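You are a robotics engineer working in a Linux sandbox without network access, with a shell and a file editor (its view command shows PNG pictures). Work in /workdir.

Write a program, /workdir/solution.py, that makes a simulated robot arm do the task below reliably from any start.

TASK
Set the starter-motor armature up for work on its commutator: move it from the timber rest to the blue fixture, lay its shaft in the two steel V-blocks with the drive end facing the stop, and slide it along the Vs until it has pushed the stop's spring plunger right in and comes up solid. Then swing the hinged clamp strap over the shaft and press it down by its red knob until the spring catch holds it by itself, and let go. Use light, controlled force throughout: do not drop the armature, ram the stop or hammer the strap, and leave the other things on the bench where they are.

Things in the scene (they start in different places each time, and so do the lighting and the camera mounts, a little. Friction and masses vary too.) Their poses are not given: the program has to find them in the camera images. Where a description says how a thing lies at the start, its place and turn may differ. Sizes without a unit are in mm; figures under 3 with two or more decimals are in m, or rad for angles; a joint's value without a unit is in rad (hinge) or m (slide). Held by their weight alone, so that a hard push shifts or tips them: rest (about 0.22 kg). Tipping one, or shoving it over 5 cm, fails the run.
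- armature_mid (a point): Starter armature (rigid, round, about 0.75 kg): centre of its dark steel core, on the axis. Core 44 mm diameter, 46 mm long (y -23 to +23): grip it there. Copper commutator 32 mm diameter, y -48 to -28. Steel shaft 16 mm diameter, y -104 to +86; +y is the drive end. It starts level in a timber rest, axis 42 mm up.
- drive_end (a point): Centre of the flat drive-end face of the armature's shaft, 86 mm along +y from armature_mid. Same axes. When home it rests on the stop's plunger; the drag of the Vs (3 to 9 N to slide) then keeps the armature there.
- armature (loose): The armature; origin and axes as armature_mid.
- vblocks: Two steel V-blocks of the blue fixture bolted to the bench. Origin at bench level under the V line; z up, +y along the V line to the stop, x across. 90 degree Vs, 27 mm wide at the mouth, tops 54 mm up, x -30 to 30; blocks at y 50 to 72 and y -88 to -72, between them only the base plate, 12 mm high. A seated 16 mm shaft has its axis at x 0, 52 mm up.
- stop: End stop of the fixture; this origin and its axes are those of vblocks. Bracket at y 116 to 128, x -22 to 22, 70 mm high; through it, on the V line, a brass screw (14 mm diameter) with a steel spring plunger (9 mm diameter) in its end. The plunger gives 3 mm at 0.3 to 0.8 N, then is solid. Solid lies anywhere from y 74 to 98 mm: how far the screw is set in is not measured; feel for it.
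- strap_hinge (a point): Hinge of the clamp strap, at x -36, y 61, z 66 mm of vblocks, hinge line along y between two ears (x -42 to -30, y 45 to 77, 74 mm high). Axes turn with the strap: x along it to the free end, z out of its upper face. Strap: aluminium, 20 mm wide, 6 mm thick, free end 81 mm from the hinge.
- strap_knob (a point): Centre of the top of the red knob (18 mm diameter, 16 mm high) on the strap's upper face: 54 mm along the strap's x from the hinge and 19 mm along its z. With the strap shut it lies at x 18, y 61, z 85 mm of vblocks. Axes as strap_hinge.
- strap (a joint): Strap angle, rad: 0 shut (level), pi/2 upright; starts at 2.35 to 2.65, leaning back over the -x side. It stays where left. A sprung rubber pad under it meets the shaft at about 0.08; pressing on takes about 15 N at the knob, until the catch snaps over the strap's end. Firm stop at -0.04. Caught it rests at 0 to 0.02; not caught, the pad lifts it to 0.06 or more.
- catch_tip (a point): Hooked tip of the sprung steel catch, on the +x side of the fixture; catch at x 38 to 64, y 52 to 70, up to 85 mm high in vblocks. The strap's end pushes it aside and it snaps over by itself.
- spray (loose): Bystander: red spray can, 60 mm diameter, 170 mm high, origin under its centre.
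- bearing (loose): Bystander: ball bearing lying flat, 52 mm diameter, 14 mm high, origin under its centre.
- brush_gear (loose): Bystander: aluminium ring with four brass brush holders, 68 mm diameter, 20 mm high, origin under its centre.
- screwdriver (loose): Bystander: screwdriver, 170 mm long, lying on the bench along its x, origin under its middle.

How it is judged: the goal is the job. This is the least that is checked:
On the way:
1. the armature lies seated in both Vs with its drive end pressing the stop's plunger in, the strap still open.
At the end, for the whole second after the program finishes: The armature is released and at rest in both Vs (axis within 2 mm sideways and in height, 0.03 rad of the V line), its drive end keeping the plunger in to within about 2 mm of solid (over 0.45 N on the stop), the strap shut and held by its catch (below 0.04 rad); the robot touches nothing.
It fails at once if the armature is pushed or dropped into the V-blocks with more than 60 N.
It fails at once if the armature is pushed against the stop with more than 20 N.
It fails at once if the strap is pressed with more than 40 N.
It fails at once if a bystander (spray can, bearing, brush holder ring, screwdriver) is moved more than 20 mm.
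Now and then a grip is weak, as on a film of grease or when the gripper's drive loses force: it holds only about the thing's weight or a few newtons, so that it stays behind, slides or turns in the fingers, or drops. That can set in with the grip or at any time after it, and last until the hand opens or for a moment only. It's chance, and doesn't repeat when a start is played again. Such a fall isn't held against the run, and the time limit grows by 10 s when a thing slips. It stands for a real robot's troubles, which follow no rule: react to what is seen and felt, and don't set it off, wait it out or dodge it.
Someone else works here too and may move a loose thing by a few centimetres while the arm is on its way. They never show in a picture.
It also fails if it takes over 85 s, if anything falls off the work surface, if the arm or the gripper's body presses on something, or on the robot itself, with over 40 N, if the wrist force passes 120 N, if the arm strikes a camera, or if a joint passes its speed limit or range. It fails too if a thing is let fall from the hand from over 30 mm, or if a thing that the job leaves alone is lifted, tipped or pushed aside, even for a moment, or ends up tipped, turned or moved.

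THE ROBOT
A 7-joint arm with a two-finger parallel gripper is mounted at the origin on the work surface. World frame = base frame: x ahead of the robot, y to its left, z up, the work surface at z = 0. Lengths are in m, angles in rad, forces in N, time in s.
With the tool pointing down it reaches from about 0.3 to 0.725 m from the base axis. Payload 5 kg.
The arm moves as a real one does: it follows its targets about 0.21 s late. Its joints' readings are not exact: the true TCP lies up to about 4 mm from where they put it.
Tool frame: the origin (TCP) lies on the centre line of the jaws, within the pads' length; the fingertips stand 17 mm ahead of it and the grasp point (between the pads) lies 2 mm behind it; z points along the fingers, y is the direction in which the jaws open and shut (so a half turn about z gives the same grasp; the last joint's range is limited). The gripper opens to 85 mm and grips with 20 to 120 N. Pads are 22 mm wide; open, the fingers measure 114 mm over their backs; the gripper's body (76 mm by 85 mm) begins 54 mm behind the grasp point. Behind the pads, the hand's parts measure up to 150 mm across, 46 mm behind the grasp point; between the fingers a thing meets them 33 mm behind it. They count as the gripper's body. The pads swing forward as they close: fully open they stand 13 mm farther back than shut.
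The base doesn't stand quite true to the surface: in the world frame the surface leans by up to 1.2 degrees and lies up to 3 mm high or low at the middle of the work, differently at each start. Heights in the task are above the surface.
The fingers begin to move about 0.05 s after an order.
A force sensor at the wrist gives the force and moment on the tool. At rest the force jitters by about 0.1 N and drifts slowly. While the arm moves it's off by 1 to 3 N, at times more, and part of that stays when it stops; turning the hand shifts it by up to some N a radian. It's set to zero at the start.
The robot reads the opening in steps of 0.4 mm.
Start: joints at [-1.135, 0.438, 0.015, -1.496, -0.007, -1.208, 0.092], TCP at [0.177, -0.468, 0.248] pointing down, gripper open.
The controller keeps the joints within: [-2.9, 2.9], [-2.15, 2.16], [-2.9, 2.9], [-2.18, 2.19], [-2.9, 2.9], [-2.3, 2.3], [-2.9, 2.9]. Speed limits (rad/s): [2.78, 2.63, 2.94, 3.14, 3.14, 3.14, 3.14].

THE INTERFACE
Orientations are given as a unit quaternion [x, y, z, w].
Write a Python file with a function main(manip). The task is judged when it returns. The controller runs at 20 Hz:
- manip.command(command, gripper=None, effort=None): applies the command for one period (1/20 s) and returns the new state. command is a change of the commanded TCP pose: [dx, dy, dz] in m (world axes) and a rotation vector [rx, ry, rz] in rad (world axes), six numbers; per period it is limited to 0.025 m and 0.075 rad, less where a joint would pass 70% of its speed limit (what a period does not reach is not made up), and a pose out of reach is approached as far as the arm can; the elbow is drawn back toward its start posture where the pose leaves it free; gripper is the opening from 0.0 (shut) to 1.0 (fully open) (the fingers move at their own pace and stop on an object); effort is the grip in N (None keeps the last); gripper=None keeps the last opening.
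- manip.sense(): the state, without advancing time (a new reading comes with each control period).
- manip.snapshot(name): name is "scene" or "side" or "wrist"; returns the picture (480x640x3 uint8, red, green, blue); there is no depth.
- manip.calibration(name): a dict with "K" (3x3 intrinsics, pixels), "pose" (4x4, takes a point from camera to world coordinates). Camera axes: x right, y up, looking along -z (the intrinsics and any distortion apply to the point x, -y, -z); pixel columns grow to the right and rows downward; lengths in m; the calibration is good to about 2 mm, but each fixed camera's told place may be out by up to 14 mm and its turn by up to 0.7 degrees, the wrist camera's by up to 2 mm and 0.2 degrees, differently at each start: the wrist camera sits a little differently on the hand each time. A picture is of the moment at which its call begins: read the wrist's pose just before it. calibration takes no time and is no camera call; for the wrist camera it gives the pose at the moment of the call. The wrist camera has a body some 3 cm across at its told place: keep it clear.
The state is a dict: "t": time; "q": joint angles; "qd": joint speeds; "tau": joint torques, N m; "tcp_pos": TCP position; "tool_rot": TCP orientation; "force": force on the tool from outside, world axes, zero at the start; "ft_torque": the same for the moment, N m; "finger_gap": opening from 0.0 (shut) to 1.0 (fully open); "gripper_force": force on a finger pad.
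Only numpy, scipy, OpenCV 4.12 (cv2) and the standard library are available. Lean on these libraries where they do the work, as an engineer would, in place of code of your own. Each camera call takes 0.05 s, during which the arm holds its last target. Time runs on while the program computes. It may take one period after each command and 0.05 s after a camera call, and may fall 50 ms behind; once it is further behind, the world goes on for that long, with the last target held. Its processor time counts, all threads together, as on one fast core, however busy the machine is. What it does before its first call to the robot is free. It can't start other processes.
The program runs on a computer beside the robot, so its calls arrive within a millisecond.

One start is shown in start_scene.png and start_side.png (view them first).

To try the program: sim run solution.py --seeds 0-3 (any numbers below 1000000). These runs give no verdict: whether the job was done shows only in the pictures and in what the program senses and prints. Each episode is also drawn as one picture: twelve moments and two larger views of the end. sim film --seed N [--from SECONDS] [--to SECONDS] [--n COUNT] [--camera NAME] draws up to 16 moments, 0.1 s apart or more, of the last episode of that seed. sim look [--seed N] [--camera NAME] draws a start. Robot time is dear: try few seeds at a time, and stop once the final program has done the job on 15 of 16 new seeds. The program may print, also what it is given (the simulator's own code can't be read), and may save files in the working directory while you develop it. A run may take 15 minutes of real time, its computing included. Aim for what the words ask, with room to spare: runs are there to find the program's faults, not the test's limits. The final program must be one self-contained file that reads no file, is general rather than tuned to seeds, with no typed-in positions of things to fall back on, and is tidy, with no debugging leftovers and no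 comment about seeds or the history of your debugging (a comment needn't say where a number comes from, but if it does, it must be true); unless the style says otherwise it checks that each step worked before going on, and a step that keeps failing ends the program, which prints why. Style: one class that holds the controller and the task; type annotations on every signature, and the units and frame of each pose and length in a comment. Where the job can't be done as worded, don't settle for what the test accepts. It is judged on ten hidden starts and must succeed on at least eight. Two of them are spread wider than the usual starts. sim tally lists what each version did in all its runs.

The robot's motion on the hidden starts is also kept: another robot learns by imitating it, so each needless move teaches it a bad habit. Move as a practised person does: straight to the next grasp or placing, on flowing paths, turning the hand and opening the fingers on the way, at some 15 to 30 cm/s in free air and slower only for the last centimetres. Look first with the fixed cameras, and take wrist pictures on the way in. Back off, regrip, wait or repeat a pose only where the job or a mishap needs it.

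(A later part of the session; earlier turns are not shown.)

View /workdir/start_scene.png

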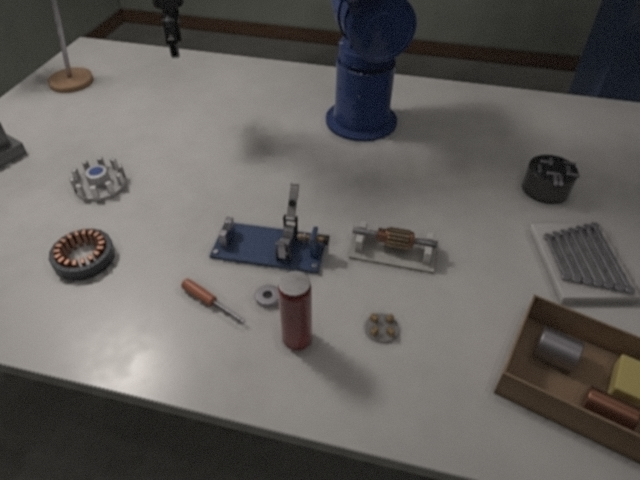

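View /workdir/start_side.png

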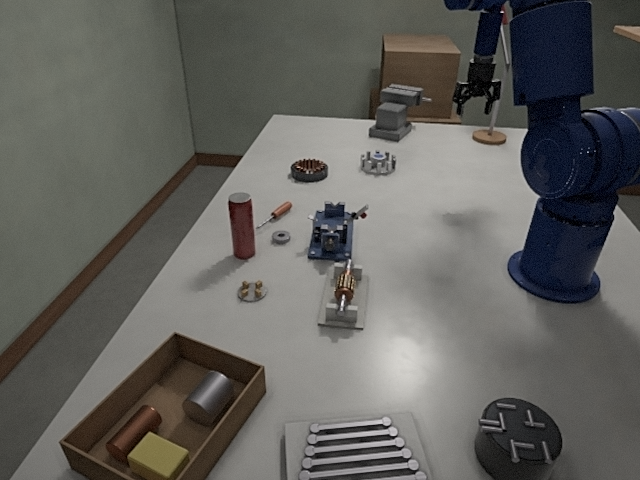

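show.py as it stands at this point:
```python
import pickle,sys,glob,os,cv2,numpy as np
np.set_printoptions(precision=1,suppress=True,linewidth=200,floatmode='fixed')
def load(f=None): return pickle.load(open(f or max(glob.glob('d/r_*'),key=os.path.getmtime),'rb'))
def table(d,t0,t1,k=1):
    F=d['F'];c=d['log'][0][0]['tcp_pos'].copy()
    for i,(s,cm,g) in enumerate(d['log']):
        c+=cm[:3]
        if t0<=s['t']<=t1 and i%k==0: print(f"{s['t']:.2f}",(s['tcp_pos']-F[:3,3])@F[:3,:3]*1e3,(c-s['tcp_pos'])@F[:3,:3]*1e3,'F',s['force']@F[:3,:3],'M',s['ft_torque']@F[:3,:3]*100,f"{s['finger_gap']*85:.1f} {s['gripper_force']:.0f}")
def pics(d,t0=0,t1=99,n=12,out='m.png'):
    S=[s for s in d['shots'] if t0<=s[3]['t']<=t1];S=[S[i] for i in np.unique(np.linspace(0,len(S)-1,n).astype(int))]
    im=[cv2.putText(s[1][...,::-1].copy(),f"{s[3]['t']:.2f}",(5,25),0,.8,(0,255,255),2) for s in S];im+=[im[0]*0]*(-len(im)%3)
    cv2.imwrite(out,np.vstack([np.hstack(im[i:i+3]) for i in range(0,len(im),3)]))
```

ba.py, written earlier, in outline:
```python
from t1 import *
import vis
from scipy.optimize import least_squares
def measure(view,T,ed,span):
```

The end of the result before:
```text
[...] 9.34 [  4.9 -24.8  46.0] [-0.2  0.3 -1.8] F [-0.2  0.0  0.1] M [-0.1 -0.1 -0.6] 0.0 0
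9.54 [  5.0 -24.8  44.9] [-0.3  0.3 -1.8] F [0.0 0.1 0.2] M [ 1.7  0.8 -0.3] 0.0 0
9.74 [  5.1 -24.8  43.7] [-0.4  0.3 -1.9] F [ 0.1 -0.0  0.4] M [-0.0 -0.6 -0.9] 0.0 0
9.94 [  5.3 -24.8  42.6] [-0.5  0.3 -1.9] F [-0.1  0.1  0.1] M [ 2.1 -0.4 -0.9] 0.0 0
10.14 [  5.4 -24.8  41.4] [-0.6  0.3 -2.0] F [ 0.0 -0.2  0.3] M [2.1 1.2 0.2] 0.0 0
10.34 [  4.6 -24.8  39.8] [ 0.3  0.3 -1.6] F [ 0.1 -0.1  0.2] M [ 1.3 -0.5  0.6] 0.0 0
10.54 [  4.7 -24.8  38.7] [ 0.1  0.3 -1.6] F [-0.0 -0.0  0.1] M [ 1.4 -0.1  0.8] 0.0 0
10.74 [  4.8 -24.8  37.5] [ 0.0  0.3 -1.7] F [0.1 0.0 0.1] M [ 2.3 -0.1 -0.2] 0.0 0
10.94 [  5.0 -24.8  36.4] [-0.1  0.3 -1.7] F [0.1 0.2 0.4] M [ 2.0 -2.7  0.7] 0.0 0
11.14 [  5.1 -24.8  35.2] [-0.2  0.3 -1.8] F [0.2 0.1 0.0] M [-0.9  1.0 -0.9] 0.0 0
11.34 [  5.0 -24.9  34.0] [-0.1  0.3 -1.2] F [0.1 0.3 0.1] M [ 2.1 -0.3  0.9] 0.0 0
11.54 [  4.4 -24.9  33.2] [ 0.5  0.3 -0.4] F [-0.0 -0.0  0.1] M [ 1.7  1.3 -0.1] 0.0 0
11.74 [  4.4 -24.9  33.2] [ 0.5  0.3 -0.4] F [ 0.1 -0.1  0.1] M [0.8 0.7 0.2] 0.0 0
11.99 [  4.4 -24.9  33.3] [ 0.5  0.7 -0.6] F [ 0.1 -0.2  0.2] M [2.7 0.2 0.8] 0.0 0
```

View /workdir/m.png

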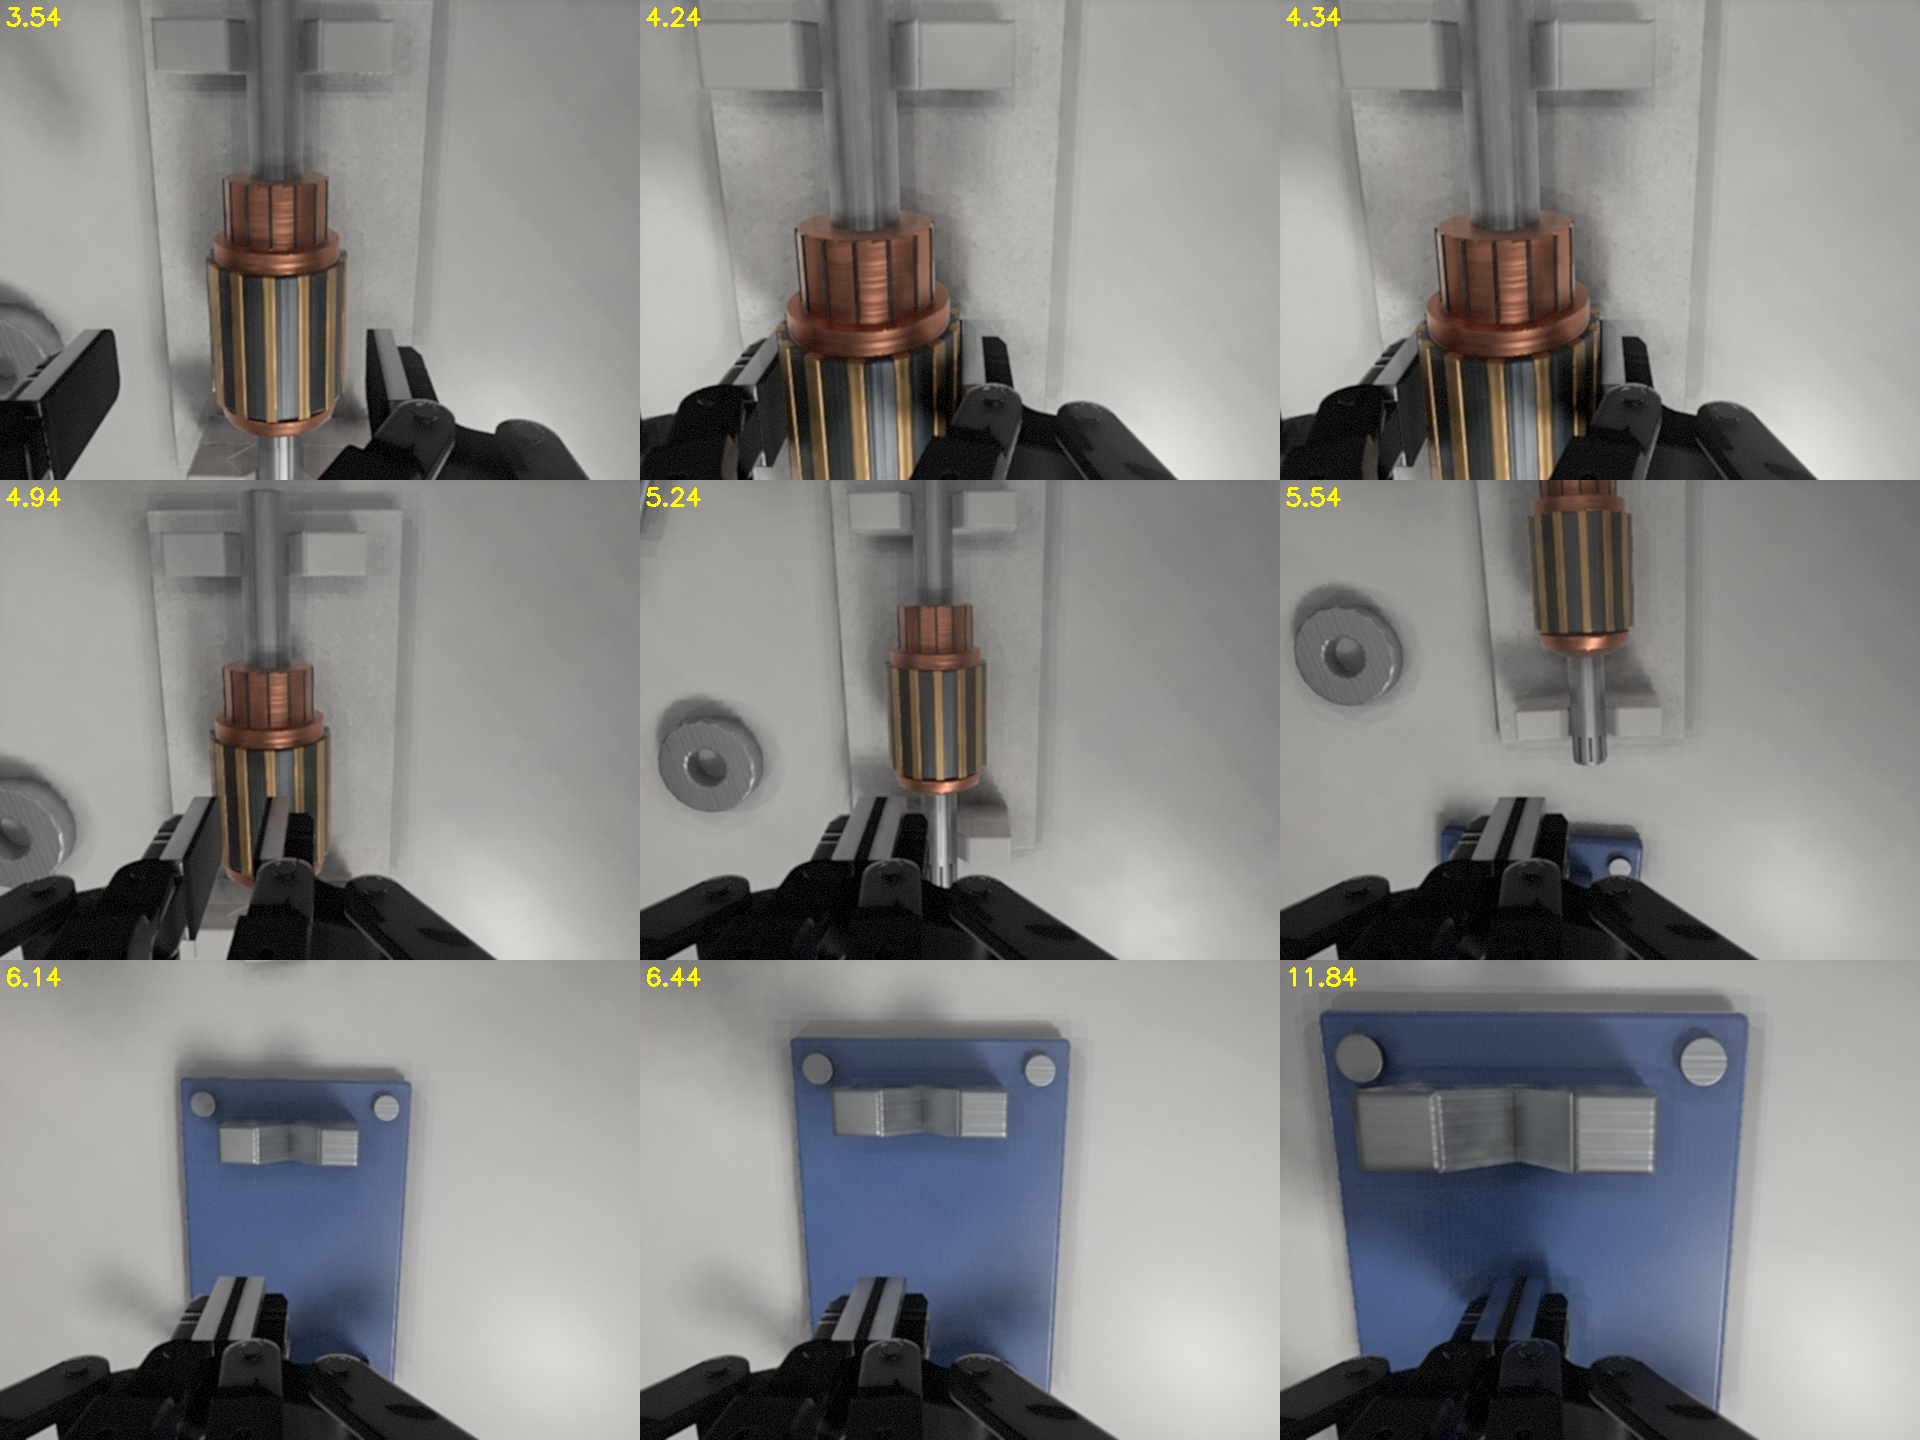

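```bash
cd /workdir; python3 -c "
from show import *
d=load();table(d,18.3,18.9,2);table(d,23.2,26,2);table(d,26,32.8,2);pics(d,21,40,9)"; sim film --seed 1 --from 22 --to 27 --n 12 --camera side
```

View /workdir/m.png

```text
18.39 [ 6.0 -1.4 31.0] [-0.9  2.9  2.9] F [-0.3 -7.4 14.3] M [-149.7    6.5   -3.5] -0.0 7
18.49 [ 6.0 -1.0 31.0] [-0.9  2.9  3.2] F [ -0.6 -11.0  14.6] M [-217.8    5.2   -1.4] -0.0 7
18.59 [ 6.0 -0.6 31.0] [-1.0  2.7  3.4] F [ -0.5 -10.3  14.4] M [-209.5    4.0   -2.8] -0.0 7
18.69 [ 6.0 -0.3 31.0] [-1.0  2.4  3.4] F [-0.3 -9.5 14.7] M [-168.1    4.9   -1.0] -0.0 7
18.79 [ 6.0 -0.1 31.0] [-1.0  2.2  3.4] F [-0.6 -7.9 14.9] M [-162.1    8.1   -2.5] -0.0 7
18.89 [ 6.0 -0.1 31.0] [-1.0  2.2  3.4] F [ -0.4 -10.3  14.5] M [-200.5    5.9   -2.8] -0.0 7
23.29 [-129.8   61.9  133.1] [ -2.7  -1.4 -26.4] F [0.5 1.1 1.0] M [ 1.8 -2.6  1.3] 0.0 0
23.39 [-130.3   62.2  120.6] [ -1.7  -1.7 -17.8] F [0.1 1.2 0.0] M [ 1.3 -0.5  2.6] 0.0 0
23.54 [-132.3   59.9  107.6] [ 0.4  0.6 -6.1] F [ 0.5  0.9 -0.5] M [-1.0 -0.5  2.1] 0.0 0
23.64 [-132.2   59.7  104.2] [ 4.7  0.8 -5.1] F [ 0.2  1.0 -0.1] M [ 0.0 -4.1  1.8] 0.0 0
23.74 [-132.6   59.3  101.8] [11.4  1.2 -4.6] F [-0.2  0.7  0.0] M [-0.7  3.3  3.0] 0.0 0
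23.84 [-128.5   59.2   99.8] [11.2  1.3  2.1] F [-0.2  0.6 -0.1] M [-1.5  2.5  2.5] 0.0 0
23.94 [-120.0   60.3  100.0] [ 7.0  0.3 10.8] F [ 2.0  1.2 -0.2] M [ 0.4 -9.3  1.5] 0.0 0
24.04 [-116.5   60.1  104.0] [ 8.6  0.4 15.3] F [ 0.7  1.3 -0.2] M [-0.8 -0.5  2.5] 0.0 0
24.14 [-112.9   60.1  109.6] [11.0  0.5 17.8] F [-0.0  1.4  0.1] M [1.9 0.9 0.6] 0.0 0
24.24 [-108.0   60.1  116.9] [12.8  0.5 17.9] F [-0.7  0.6 -1.1] M [ 0.5 23.7  2.7] 0.0 1
24.34 [-101.6   60.3  125.9] [13.9  0.3 15.3] F [-0.8 -0.9 -0.8] M [-1.3 21.4  0.4] 0.0 1
24.44 [-94.1  60.9 134.6] [15.0 -0.2 11.5] F [-0.7  0.4 -0.9] M [-3.4 24.3  3.4] 0.0 1
24.54 [-85.5  61.8 143.3] [15.7 -1.1  6.5] F [-0.6  0.2 -1.6] M [-3.4 23.8  1.5] 0.0 1
24.64 [-76.1  62.9 150.9] [16.0 -2.2  1.4] F [-0.8  0.8 -1.0] M [-5.0 22.4 -0.5] 0.0 1
24.74 [-67.1  63.8 155.2] [16.8 -3.1 -1.5] F [-0.0  1.2 -1.3] M [-4.4 22.4  1.8] 0.0 1
24.84 [-58.1  63.8 157.3] [17.7 -3.1 -3.7] F [-0.9  1.8 -0.7] M [10.7 20.8  0.3] -0.0 1
24.94 [-48.7  63.5 158.4] [18.3 -2.8 -6.1] F [-0.5  1.4 -1.0] M [ 8.0 21.3  2.0] 0.0 1
25.04 [-39.0  62.6 158.6] [18.2 -1.9 -9.0] F [-0.6  1.5  0.1] M [11.6 19.6  3.2] 0.0 1
25.14 [-29.3  61.2 157.6] [ 17.7  -0.6 -11.6] F [0.2 1.3 0.8] M [ 9.0 18.0  2.7] 0.0 0
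25.24 [-19.8  60.5 155.2] [ 17.2   0.2 -13.4] F [-0.7  0.6  0.6] M [ 4.0 16.6  2.9] 0.0 0
25.34 [-10.4  60.6 151.7] [ 15.9   0.0 -15.7] F [-0.5  0.9  0.4] M [ 1.2 16.2 -0.6] 0.0 0
25.44 [ -1.5  60.9 145.8] [ 13.6  -0.3 -16.9] F [-0.0  0.3  1.4] M [-5.1  0.7  2.1] 0.0 0
25.54 [  6.4  61.0 138.1] [  9.6  -0.4 -15.4] F [13.1  2.6 22.8] M [  35.6 -234.8    2.8] -0.0 13
25.64 [ 13.9  60.8 132.6] [  4.4  -0.3 -14.2] F [20.0  4.7 25.4] M [  77.2 -360.6    3.7] -0.0 15
25.74 [ 19.0  61.0 127.8] [  0.4  -0.5 -11.6] F [24.8  2.4 24.8] M [  36.3 -456.1    4.9] 0.0 17
25.84 [ 22.3  61.2 124.1] [-2.9 -0.7 -7.9] F [28.7 -0.0 24.7] M [ -23.4 -525.3    7.4] 0.0 18
25.94 [ 23.8  61.4 122.0] [-4.4 -0.9 -5.8] F [29.0 -3.3 22.8] M [ -87.2 -539.9    7.6] 0.0 18
26.09 [ 24.6  61.5 120.9] [-5.3 -1.0 -5.2] F [28.1 -4.0 20.9] M [ -97.5 -521.7    9.4] 0.0 17
26.19 [ 25.0  60.9 120.6] [-5.6 -0.4 -5.4] F [26.2  5.8 19.4] M [  94.4 -490.5    3.1] 0.0 16
26.29 [ 25.3  60.7 120.1] [-6.0 -0.2 -5.5] F [26.9  6.9 19.4] M [ 115.7 -502.9    3.3] 0.0 16
26.39 [ 25.6  60.8 119.7] [-6.2 -0.3 -5.5] F [27.6  6.3 19.7] M [ 102.5 -520.2    3.2] 0.0 17
26.49 [ 25.8  60.8 119.3] [-6.4 -0.2 -5.6] F [28.5  6.6 19.9] M [ 108.8 -536.8    2.8] 0.0 17
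26.59 [ 26.0  60.8 118.9] [-6.6 -0.3 -5.7] F [29.4  6.5 20.2] M [ 102.6 -553.4    4.6] 0.0 18
26.69 [ 26.2  60.8 118.5] [-6.9 -0.3 -5.8] F [30.0  6.2 20.8] M [ 101.0 -570.0    3.5] 0.0 18
26.79 [ 26.5  60.8 118.1] [-7.1 -0.3 -5.9] F [31.0  6.3 21.0] M [ 101.9 -587.2    3.3] 0.0 18
26.89 [ 26.7  60.8 117.7] [-7.3 -0.3 -6.0] F [31.8  6.3 21.3] M [ 102.3 -604.4    4.8] 0.0 19
26.99 [ 26.9  60.8 117.3] [-7.5 -0.3 -6.1] F [32.9  6.3 21.4] M [  99.6 -622.8    0.9] 0.0 19
27.09 [ 27.1  60.8 116.8] [-7.8 -0.3 -6.1] F [33.6  6.2 21.5] M [ 100.2 -637.1    5.4] 0.0 19
27.19 [ 27.3  60.8 116.4] [-8.0 -0.3 -6.2] F [34.5  6.1 21.6] M [  99.9 -653.4    3.8] 0.0 20
27.29 [ 27.5  60.8 116.0] [-8.2 -0.3 -6.3] F [35.3  6.0 21.8] M [  96.1 -667.2    6.4] 0.0 20
27.39 [ 27.8  60.8 115.6] [-8.4 -0.3 -6.4] F [36.1  6.1 22.0] M [  97.3 -685.5    4.6] 0.0 20
27.49 [ 28.0  60.8 115.1] [-8.6 -0.3 -6.5] F [36.8  5.9 22.0] M [  94.4 -702.3    4.9] 0.0 21
27.59 [ 28.2  60.8 114.7] [-8.8 -0.3 -6.5] F [37.8  5.8 22.1] M [  92.2 -717.0    6.0] 0.0 21
27.69 [ 28.4  60.8 114.3] [-9.0 -0.3 -6.6] F [38.5  5.7 22.2] M [  92.1 -734.0    5.7] 0.0 21
27.79 [ 28.5  60.8 113.9] [-9.2 -0.3 -6.7] F [39.2  5.7 22.5] M [  91.4 -749.8    5.0] 0.0 22
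27.89 [ 28.7  60.8 113.4] [-9.4 -0.3 -6.7] F [40.1  5.8 22.3] M [  90.8 -763.8    4.6] 0.0 22
27.99 [ 28.9  60.8 113.0] [-9.6 -0.3 -6.8] F [40.9  5.7 22.4] M [  89.4 -780.1    6.1] 0.0 22
28.09 [ 29.1  60.8 112.5] [-9.8 -0.3 -6.9] F [41.7  5.6 22.4] M [  90.1 -794.5    5.9] 0.0 22
28.19 [ 29.3  60.8 112.1] [-9.9 -0.3 -6.9] F [42.4  5.6 22.3] M [  87.9 -809.0    5.8] 0.0 23
28.29 [ 29.5  60.8 111.7] [-10.1  -0.3  -7.0] F [43.2  5.2 22.3] M [  86.1 -824.3    7.9] 0.0 23
28.39 [ 29.7  60.8 111.2] [-10.3  -0.3  -7.0] F [43.9  5.2 22.2] M [  85.2 -836.6    7.4] 0.0 23
28.49 [ 29.8  60.8 110.8] [-10.5  -0.3  -7.1] F [44.8  5.1 22.3] M [  83.1 -850.9    6.3] 0.0 23
28.59 [ 30.0  60.8 110.3] [-10.6  -0.3  -7.1] F [45.2  5.2 22.1] M [  82.4 -865.1    6.2] 0.0 24
28.69 [ 30.2  60.8 109.9] [-10.8  -0.3  -7.2] F [45.9  5.1 21.9] M [  82.1 -878.0    8.0] 0.0 24
28.79 [ 30.3  60.8 109.4] [-11.0  -0.3  -7.2] F [46.7  5.2 21.9] M [  78.9 -892.0    6.4] 0.0 24
28.89 [ 30.5  60.8 109.0] [-11.1  -0.3  -7.3] F [47.3  5.0 21.8] M [  79.0 -905.3    7.1] 0.0 24
28.99 [ 30.6  60.8 108.6] [-11.2  -0.2  -7.4] F [46.6  5.5 26.1] M [  83.7 -890.2    6.6] 0.0 25
29.09 [ 30.7  60.7 108.3] [-11.4  -0.2  -7.6] F [46.5  5.4 27.2] M [  85.1 -888.4    5.6] 0.0 26
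29.19 [ 30.9  60.7 107.9] [-11.5  -0.2  -7.7] F [46.9  5.6 27.5] M [  86.5 -897.7    7.7] 0.0 26
29.29 [ 31.0  60.7 107.5] [-11.7  -0.2  -7.8] F [47.2  5.4 28.8] M [  86.1 -905.1    5.7] 0.0 27
29.39 [ 31.1  60.7 107.1] [-11.8  -0.2  -7.9] F [47.6  5.7 30.2] M [  88.9 -910.7    6.1] 0.0 27
29.49 [ 31.3  60.7 106.7] [-11.9  -0.2  -8.0] F [47.7  5.6 31.4] M [  88.4 -913.5    6.2] 0.0 28
29.59 [ 31.4  60.7 106.3] [-12.0  -0.2  -8.1] F [47.8  5.8 33.9] M [  92.6 -909.5    7.4] 0.0 29
29.69 [ 31.5  60.7 106.0] [-12.2  -0.2  -8.3] F [47.7  5.8 34.2] M [  92.1 -909.9    5.8] 0.0 29
29.79 [ 31.7  60.7 105.4] [-12.3  -0.2  -8.2] F [49.4  5.1 27.0] M [  77.5 -948.4    7.1] 0.0 27
29.89 [ 31.9  60.8 104.7] [-12.5  -0.3  -8.0] F [51.1  4.5 22.5] M [  70.3 -979.4    8.8] 0.0 26
29.99 [ 32.0  60.8 104.1] [-12.7  -0.3  -7.9] F [51.7  4.5 21.7] M [  66.9 -992.9    7.7] 0.0 26
30.09 [ 32.1  60.8 103.6] [-12.8  -0.3  -7.9] F [51.7  4.5 21.4] M [  66.8 -994.4    7.4] 0.0 26
30.19 [ 32.2  60.8 103.1] [-12.9  -0.3  -7.9] F [51.6  4.4 20.7] M [  65.4 -998.6    9.9] 0.0 25
30.29 [ 32.3  60.8 102.7] [-13.0  -0.3  -8.0] F [52.1  4.1 19.6] M [   60.5 -1001.3     6.1] 0.0 25
30.39 [ 29.6  60.8 101.2] [-10.3  -0.3  -7.0] F [ 4.6  2.0 -2.7] M [  2.5 -28.2   1.7] 0.0 0
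30.49 [26.1 60.7 99.7] [-6.8 -0.2 -6.0] F [ 0.1  8.7 51.9] M [154.7  15.2   0.9] -0.0 26
30.59 [26.1 60.8 99.7] [-6.7 -0.3 -6.0] F [ 1.7  6.7 51.0] M [109.8 -16.9   1.3] -0.0 25
30.69 [26.1 60.8 99.8] [-6.7 -0.3 -6.1] F [ 2.5  8.0 50.0] M [133.6 -32.0   2.0] -0.0 25
30.79 [26.1 60.8 99.8] [-6.7 -0.3 -6.1] F [ 3.0  8.0 49.4] M [135.3 -45.3   0.8] -0.0 25
30.89 [26.0 60.8 99.8] [-6.7 -0.3 -5.5] F [ 3.9  7.7 49.0] M [126.8 -59.8   1.7] -0.0 24
30.99 [26.0 60.8 99.8] [-6.6 -0.3 -4.9] F [ 6.2  7.6 48.4] M [ 133.8 -104.3    1.2] -0.0 24
31.09 [26.0 60.8 99.8] [-6.6 -0.3 -4.3] F [ 7.3  7.6 48.2] M [ 127.7 -127.7    1.7] -0.0 24
31.19 [26.0 60.8 99.9] [-6.6 -0.3 -3.8] F [ 8.1  7.4 47.8] M [ 125.1 -139.9    2.0] -0.0 24
31.29 [25.9 60.8 99.9] [-6.6 -0.3 -3.2] F [ 9.0  7.5 47.6] M [ 126.0 -162.1    1.8] -0.0 24
31.39 [25.9 60.8 99.9] [-6.6 -0.3 -2.6] F [10.0  7.5 47.3] M [ 123.9 -180.5    1.4] -0.0 24
31.49 [25.9 60.8 99.9] [-6.5 -0.3 -2.0] F [10.8  7.4 47.0] M [ 125.9 -198.0    1.2] -0.0 24
31.59 [25.9 60.8 99.9] [-6.6 -0.3 -1.4] F [ 9.0  6.9 45.1] M [ 114.6 -160.6    0.2] -0.0 23
31.69 [ 25.9  60.8 100.1] [-6.5 -0.3 -1.0] F [10.7  6.6 39.4] M [ 107.9 -195.6    1.3] -0.0 20
31.79 [ 25.8  60.8 100.2] [-6.5 -0.3 -0.5] F [12.4  6.2 36.0] M [ 102.4 -228.1    2.7] -0.0 18
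31.89 [ 25.8  60.8 100.3] [-6.4 -0.3 -0.0] F [13.8  6.0 32.0] M [  96.5 -254.7    4.1] -0.0 16
31.99 [ 25.7  60.9 100.4] [-6.4 -0.3  0.5] F [15.1  5.7 28.3] M [  92.9 -284.0    2.2] -0.0 14
32.09 [ 25.7  60.9 100.5] [-6.3 -0.4  1.0] F [16.6  5.5 24.5] M [  88.3 -311.9    0.8] -0.0 13
32.19 [ 25.3  60.8 100.6] [-6.0 -0.3  1.5] F [15.2  4.6 22.6] M [  68.7 -268.9    1.1] -0.0 11
32.29 [ 24.9  60.7 100.6] [-5.5 -0.2  2.1] F [16.6  5.0 22.6] M [  78.9 -308.7    3.2] -0.0 12
32.39 [ 24.4  60.6 100.7] [-5.0 -0.1  2.6] F [14.8  4.3 20.4] M [  61.7 -248.5    0.7] -0.0 10
32.49 [ 23.9  60.5 100.8] [-4.5  0.0  3.1] F [14.8  4.2 17.9] M [  61.6 -280.8    2.6] -0.0 9
32.59 [ 23.5  60.4 100.9] [-4.2  0.1  3.6] F [12.7  3.5 16.5] M [  47.6 -220.4    0.2] -0.0 8
32.69 [ 22.9  60.3 100.9] [-3.5  0.2  4.2] F [12.4  3.3 15.7] M [  48.6 -231.5    2.4] -0.0 8
32.79 [ 22.5  60.2 101.0] [-3.1  0.3  4.7] F [11.4  2.9 13.7] M [  39.3 -220.5    0.6] -0.0 7
picture: /workdir/pics/part_0_1.png
```

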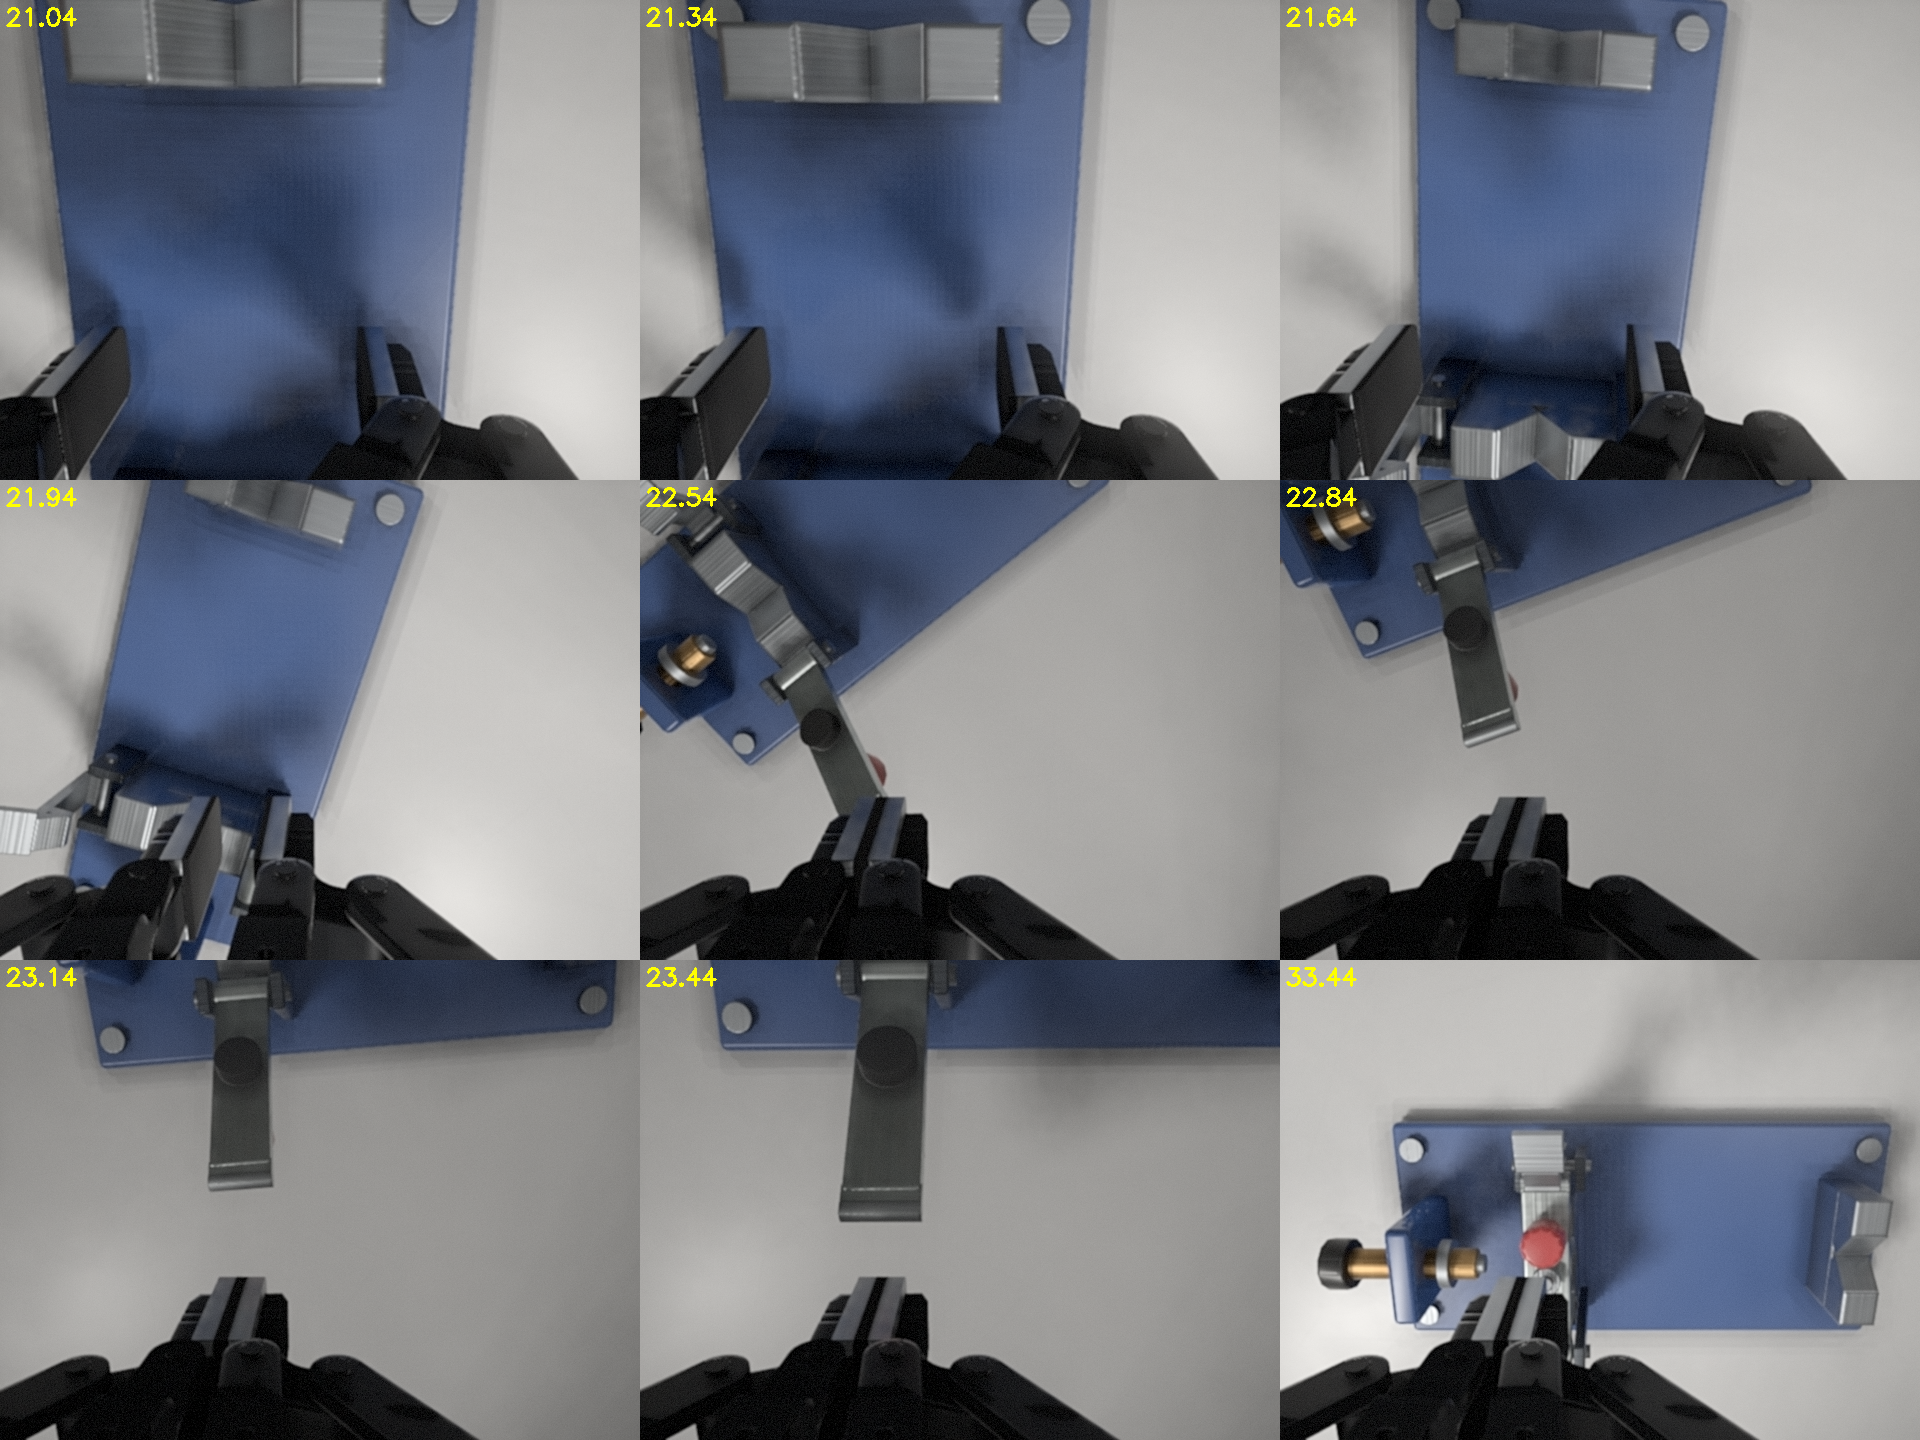

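```bash
cd /workdir; cp $(ls -t d/r_* | head -1) d/k1.pkl; cat > t4.py <<'E'
from ba import *
from show import load
d=load('d/k1.pkl');out=[]
for x in d['shots']:
  if 3.2<x[3]['t']<4.7:
    v=V(x);T=make_pose([.5988,-.1199,.0373+(x[3]['t']>4.6)*.002],turn('z',.362))
    T,_,k,a=fit(v,armature_edges,T,T,covariance(T,[.0015,.004,.002,.03,.001,.01]),[.004,.002,.001,.0007])
    print(x[3]['t'],offset(T,np.eye(4))*1e3)
    L,N,U,A,kk=measure(v,T,armature_edges,8);g=((U-project(v,carry_to(T,L)))*A).sum(1)
    for j in (1,2,3,4): print(j,g[kk==j].round(1))
    im=draw(v,T,armature_edges)
    for p in U: cv2.circle(im,tuple(np.round((p+.5)*3-.5).astype(int).tolist()),2,(0,0,255),-1)
    out.append(im)
cv2.imwrite('m.png',np.hstack([out[1][:,500:1150],out[2][:,350:1050],out[-1][:,350:1050]]))
E
python3 t4.py | tail -22
```

View /workdir/m.png

```text
4 [-0.3  0.9  0.8  0.2  0.5 -1.3 -7.2 -9.0 -7.4  0.2 -7.2 -9.0 -7.3  2.9 -7.5  2.7 -7.7  2.9  0.5  0.1 -0.0  0.5  0.2  0.3  0.2  0.0 -0.1  3.5  3.4  4.5  4.2  4.5  4.1  3.7  1.0  0.7 -2.4  0.2  0.1
  0.0 -0.0]
3.5417 [ 598.8 -120.0   37.3   -4.6   -0.8  362.4]
1 [-6.7 -0.7  0.5 -0.5  0.5 -0.6  0.2 -0.6  0.1 -0.1 -0.2 -0.3 -0.2  1.0 -0.1  0.7 -0.1  0.2 -0.1 -1.0  0.2  0.2  0.2  0.3  1.6  0.7  0.7 -2.0 -0.7]
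2 [-7.4  0.5 -6.7  0.5  0.4 -6.7  0.2 -6.7  0.6  0.2  1.3  0.6]
3 [-0.9 -0.8 -1.2 -1.6 -1.2  0.3 -0.1 -0.0 -0.5 -2.0 -2.1 -1.9 -1.5 -0.0 -0.7 -0.8 -0.1  0.4  0.0  0.9  3.1  2.7  2.7  1.6  1.4  0.1 -0.8  1.4  1.7]
4 [-0.9 -1.0  2.3  2.1 -2.6 -1.2 -0.7 -0.9 -9.0 -9.0 -9.0 -9.0]
4.2417 [ 599.8 -119.2   38.0   -3.9   -0.7  364.4]
1 [ 2.8  0.9  1.0  0.8 -0.0  1.0  0.1  0.6 -0.6  1.5  1.3 -2.9  1.1 -8.4  2.8  3.5  3.9]
2 [-4.5 -3.2 -4.4 -3.1 -4.3 -3.1 -3.6 -3.3 -3.6 -2.9 -3.6 -3.3 -3.5]
3 [ 0.9  1.1 -0.1 -1.5 -1.3 -0.7 -6.3 -6.4 -6.4 -5.6 -8.8]
4 [-5.3  0.2  0.1 -0.1 -0.0  0.0 -0.4  0.3 -0.2 -0.2  0.3 -1.4]
4.3417 [ 599.6 -119.3   38.1   -5.6   -1.0  365.8]
1 [ 3.3  0.8  9.0  0.6 -0.0  0.1  0.5  0.8  0.9  0.4  0.7 -3.5  1.3 -9.0  3.4  4.2  4.4]
2 [-4.5 -3.5 -3.6 -3.2 -3.6 -3.5 -3.6 -3.5 -3.6 -3.7 -3.6 -3.7 -3.6]
3 [ 1.0  0.8 -0.3 -1.2 -1.7 -0.9 -6.4  2.8  0.2 -6.7 -6.1 -6.6 -6.2 -8.0]
4 [-6.2  0.2  0.0 -0.3 -0.2 -0.2 -0.6 -0.4 -0.6  0.9 -1.3]
4.6417 [ 596.9 -118.6   38.8    6.0    1.1  358.6]
1 [ 0.4  2.3  3.3  1.8  1.4  2.6  2.6  2.4 -2.7  4.3 -2.8  2.0 -3.0 -2.3 -1.4 -7.6  0.0  0.2  0.2]
2 [-5.6 -1.6 -5.6 -1.8 -5.6 -1.7 -5.5 -1.8 -5.6 -1.7 -5.6 -1.9 -1.7]
3 [ 0.5  0.5  0.1 -1.5 -1.7 -2.6 -0.9 -6.2 -0.5 -5.6 -5.9 -6.8 -5.8  1.4 -8.1]
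4 [-0.2  0.4  0.1  0.4  0.4  0.3  0.3 -0.0  0.4  0.6 -0.4 -0.8]
```

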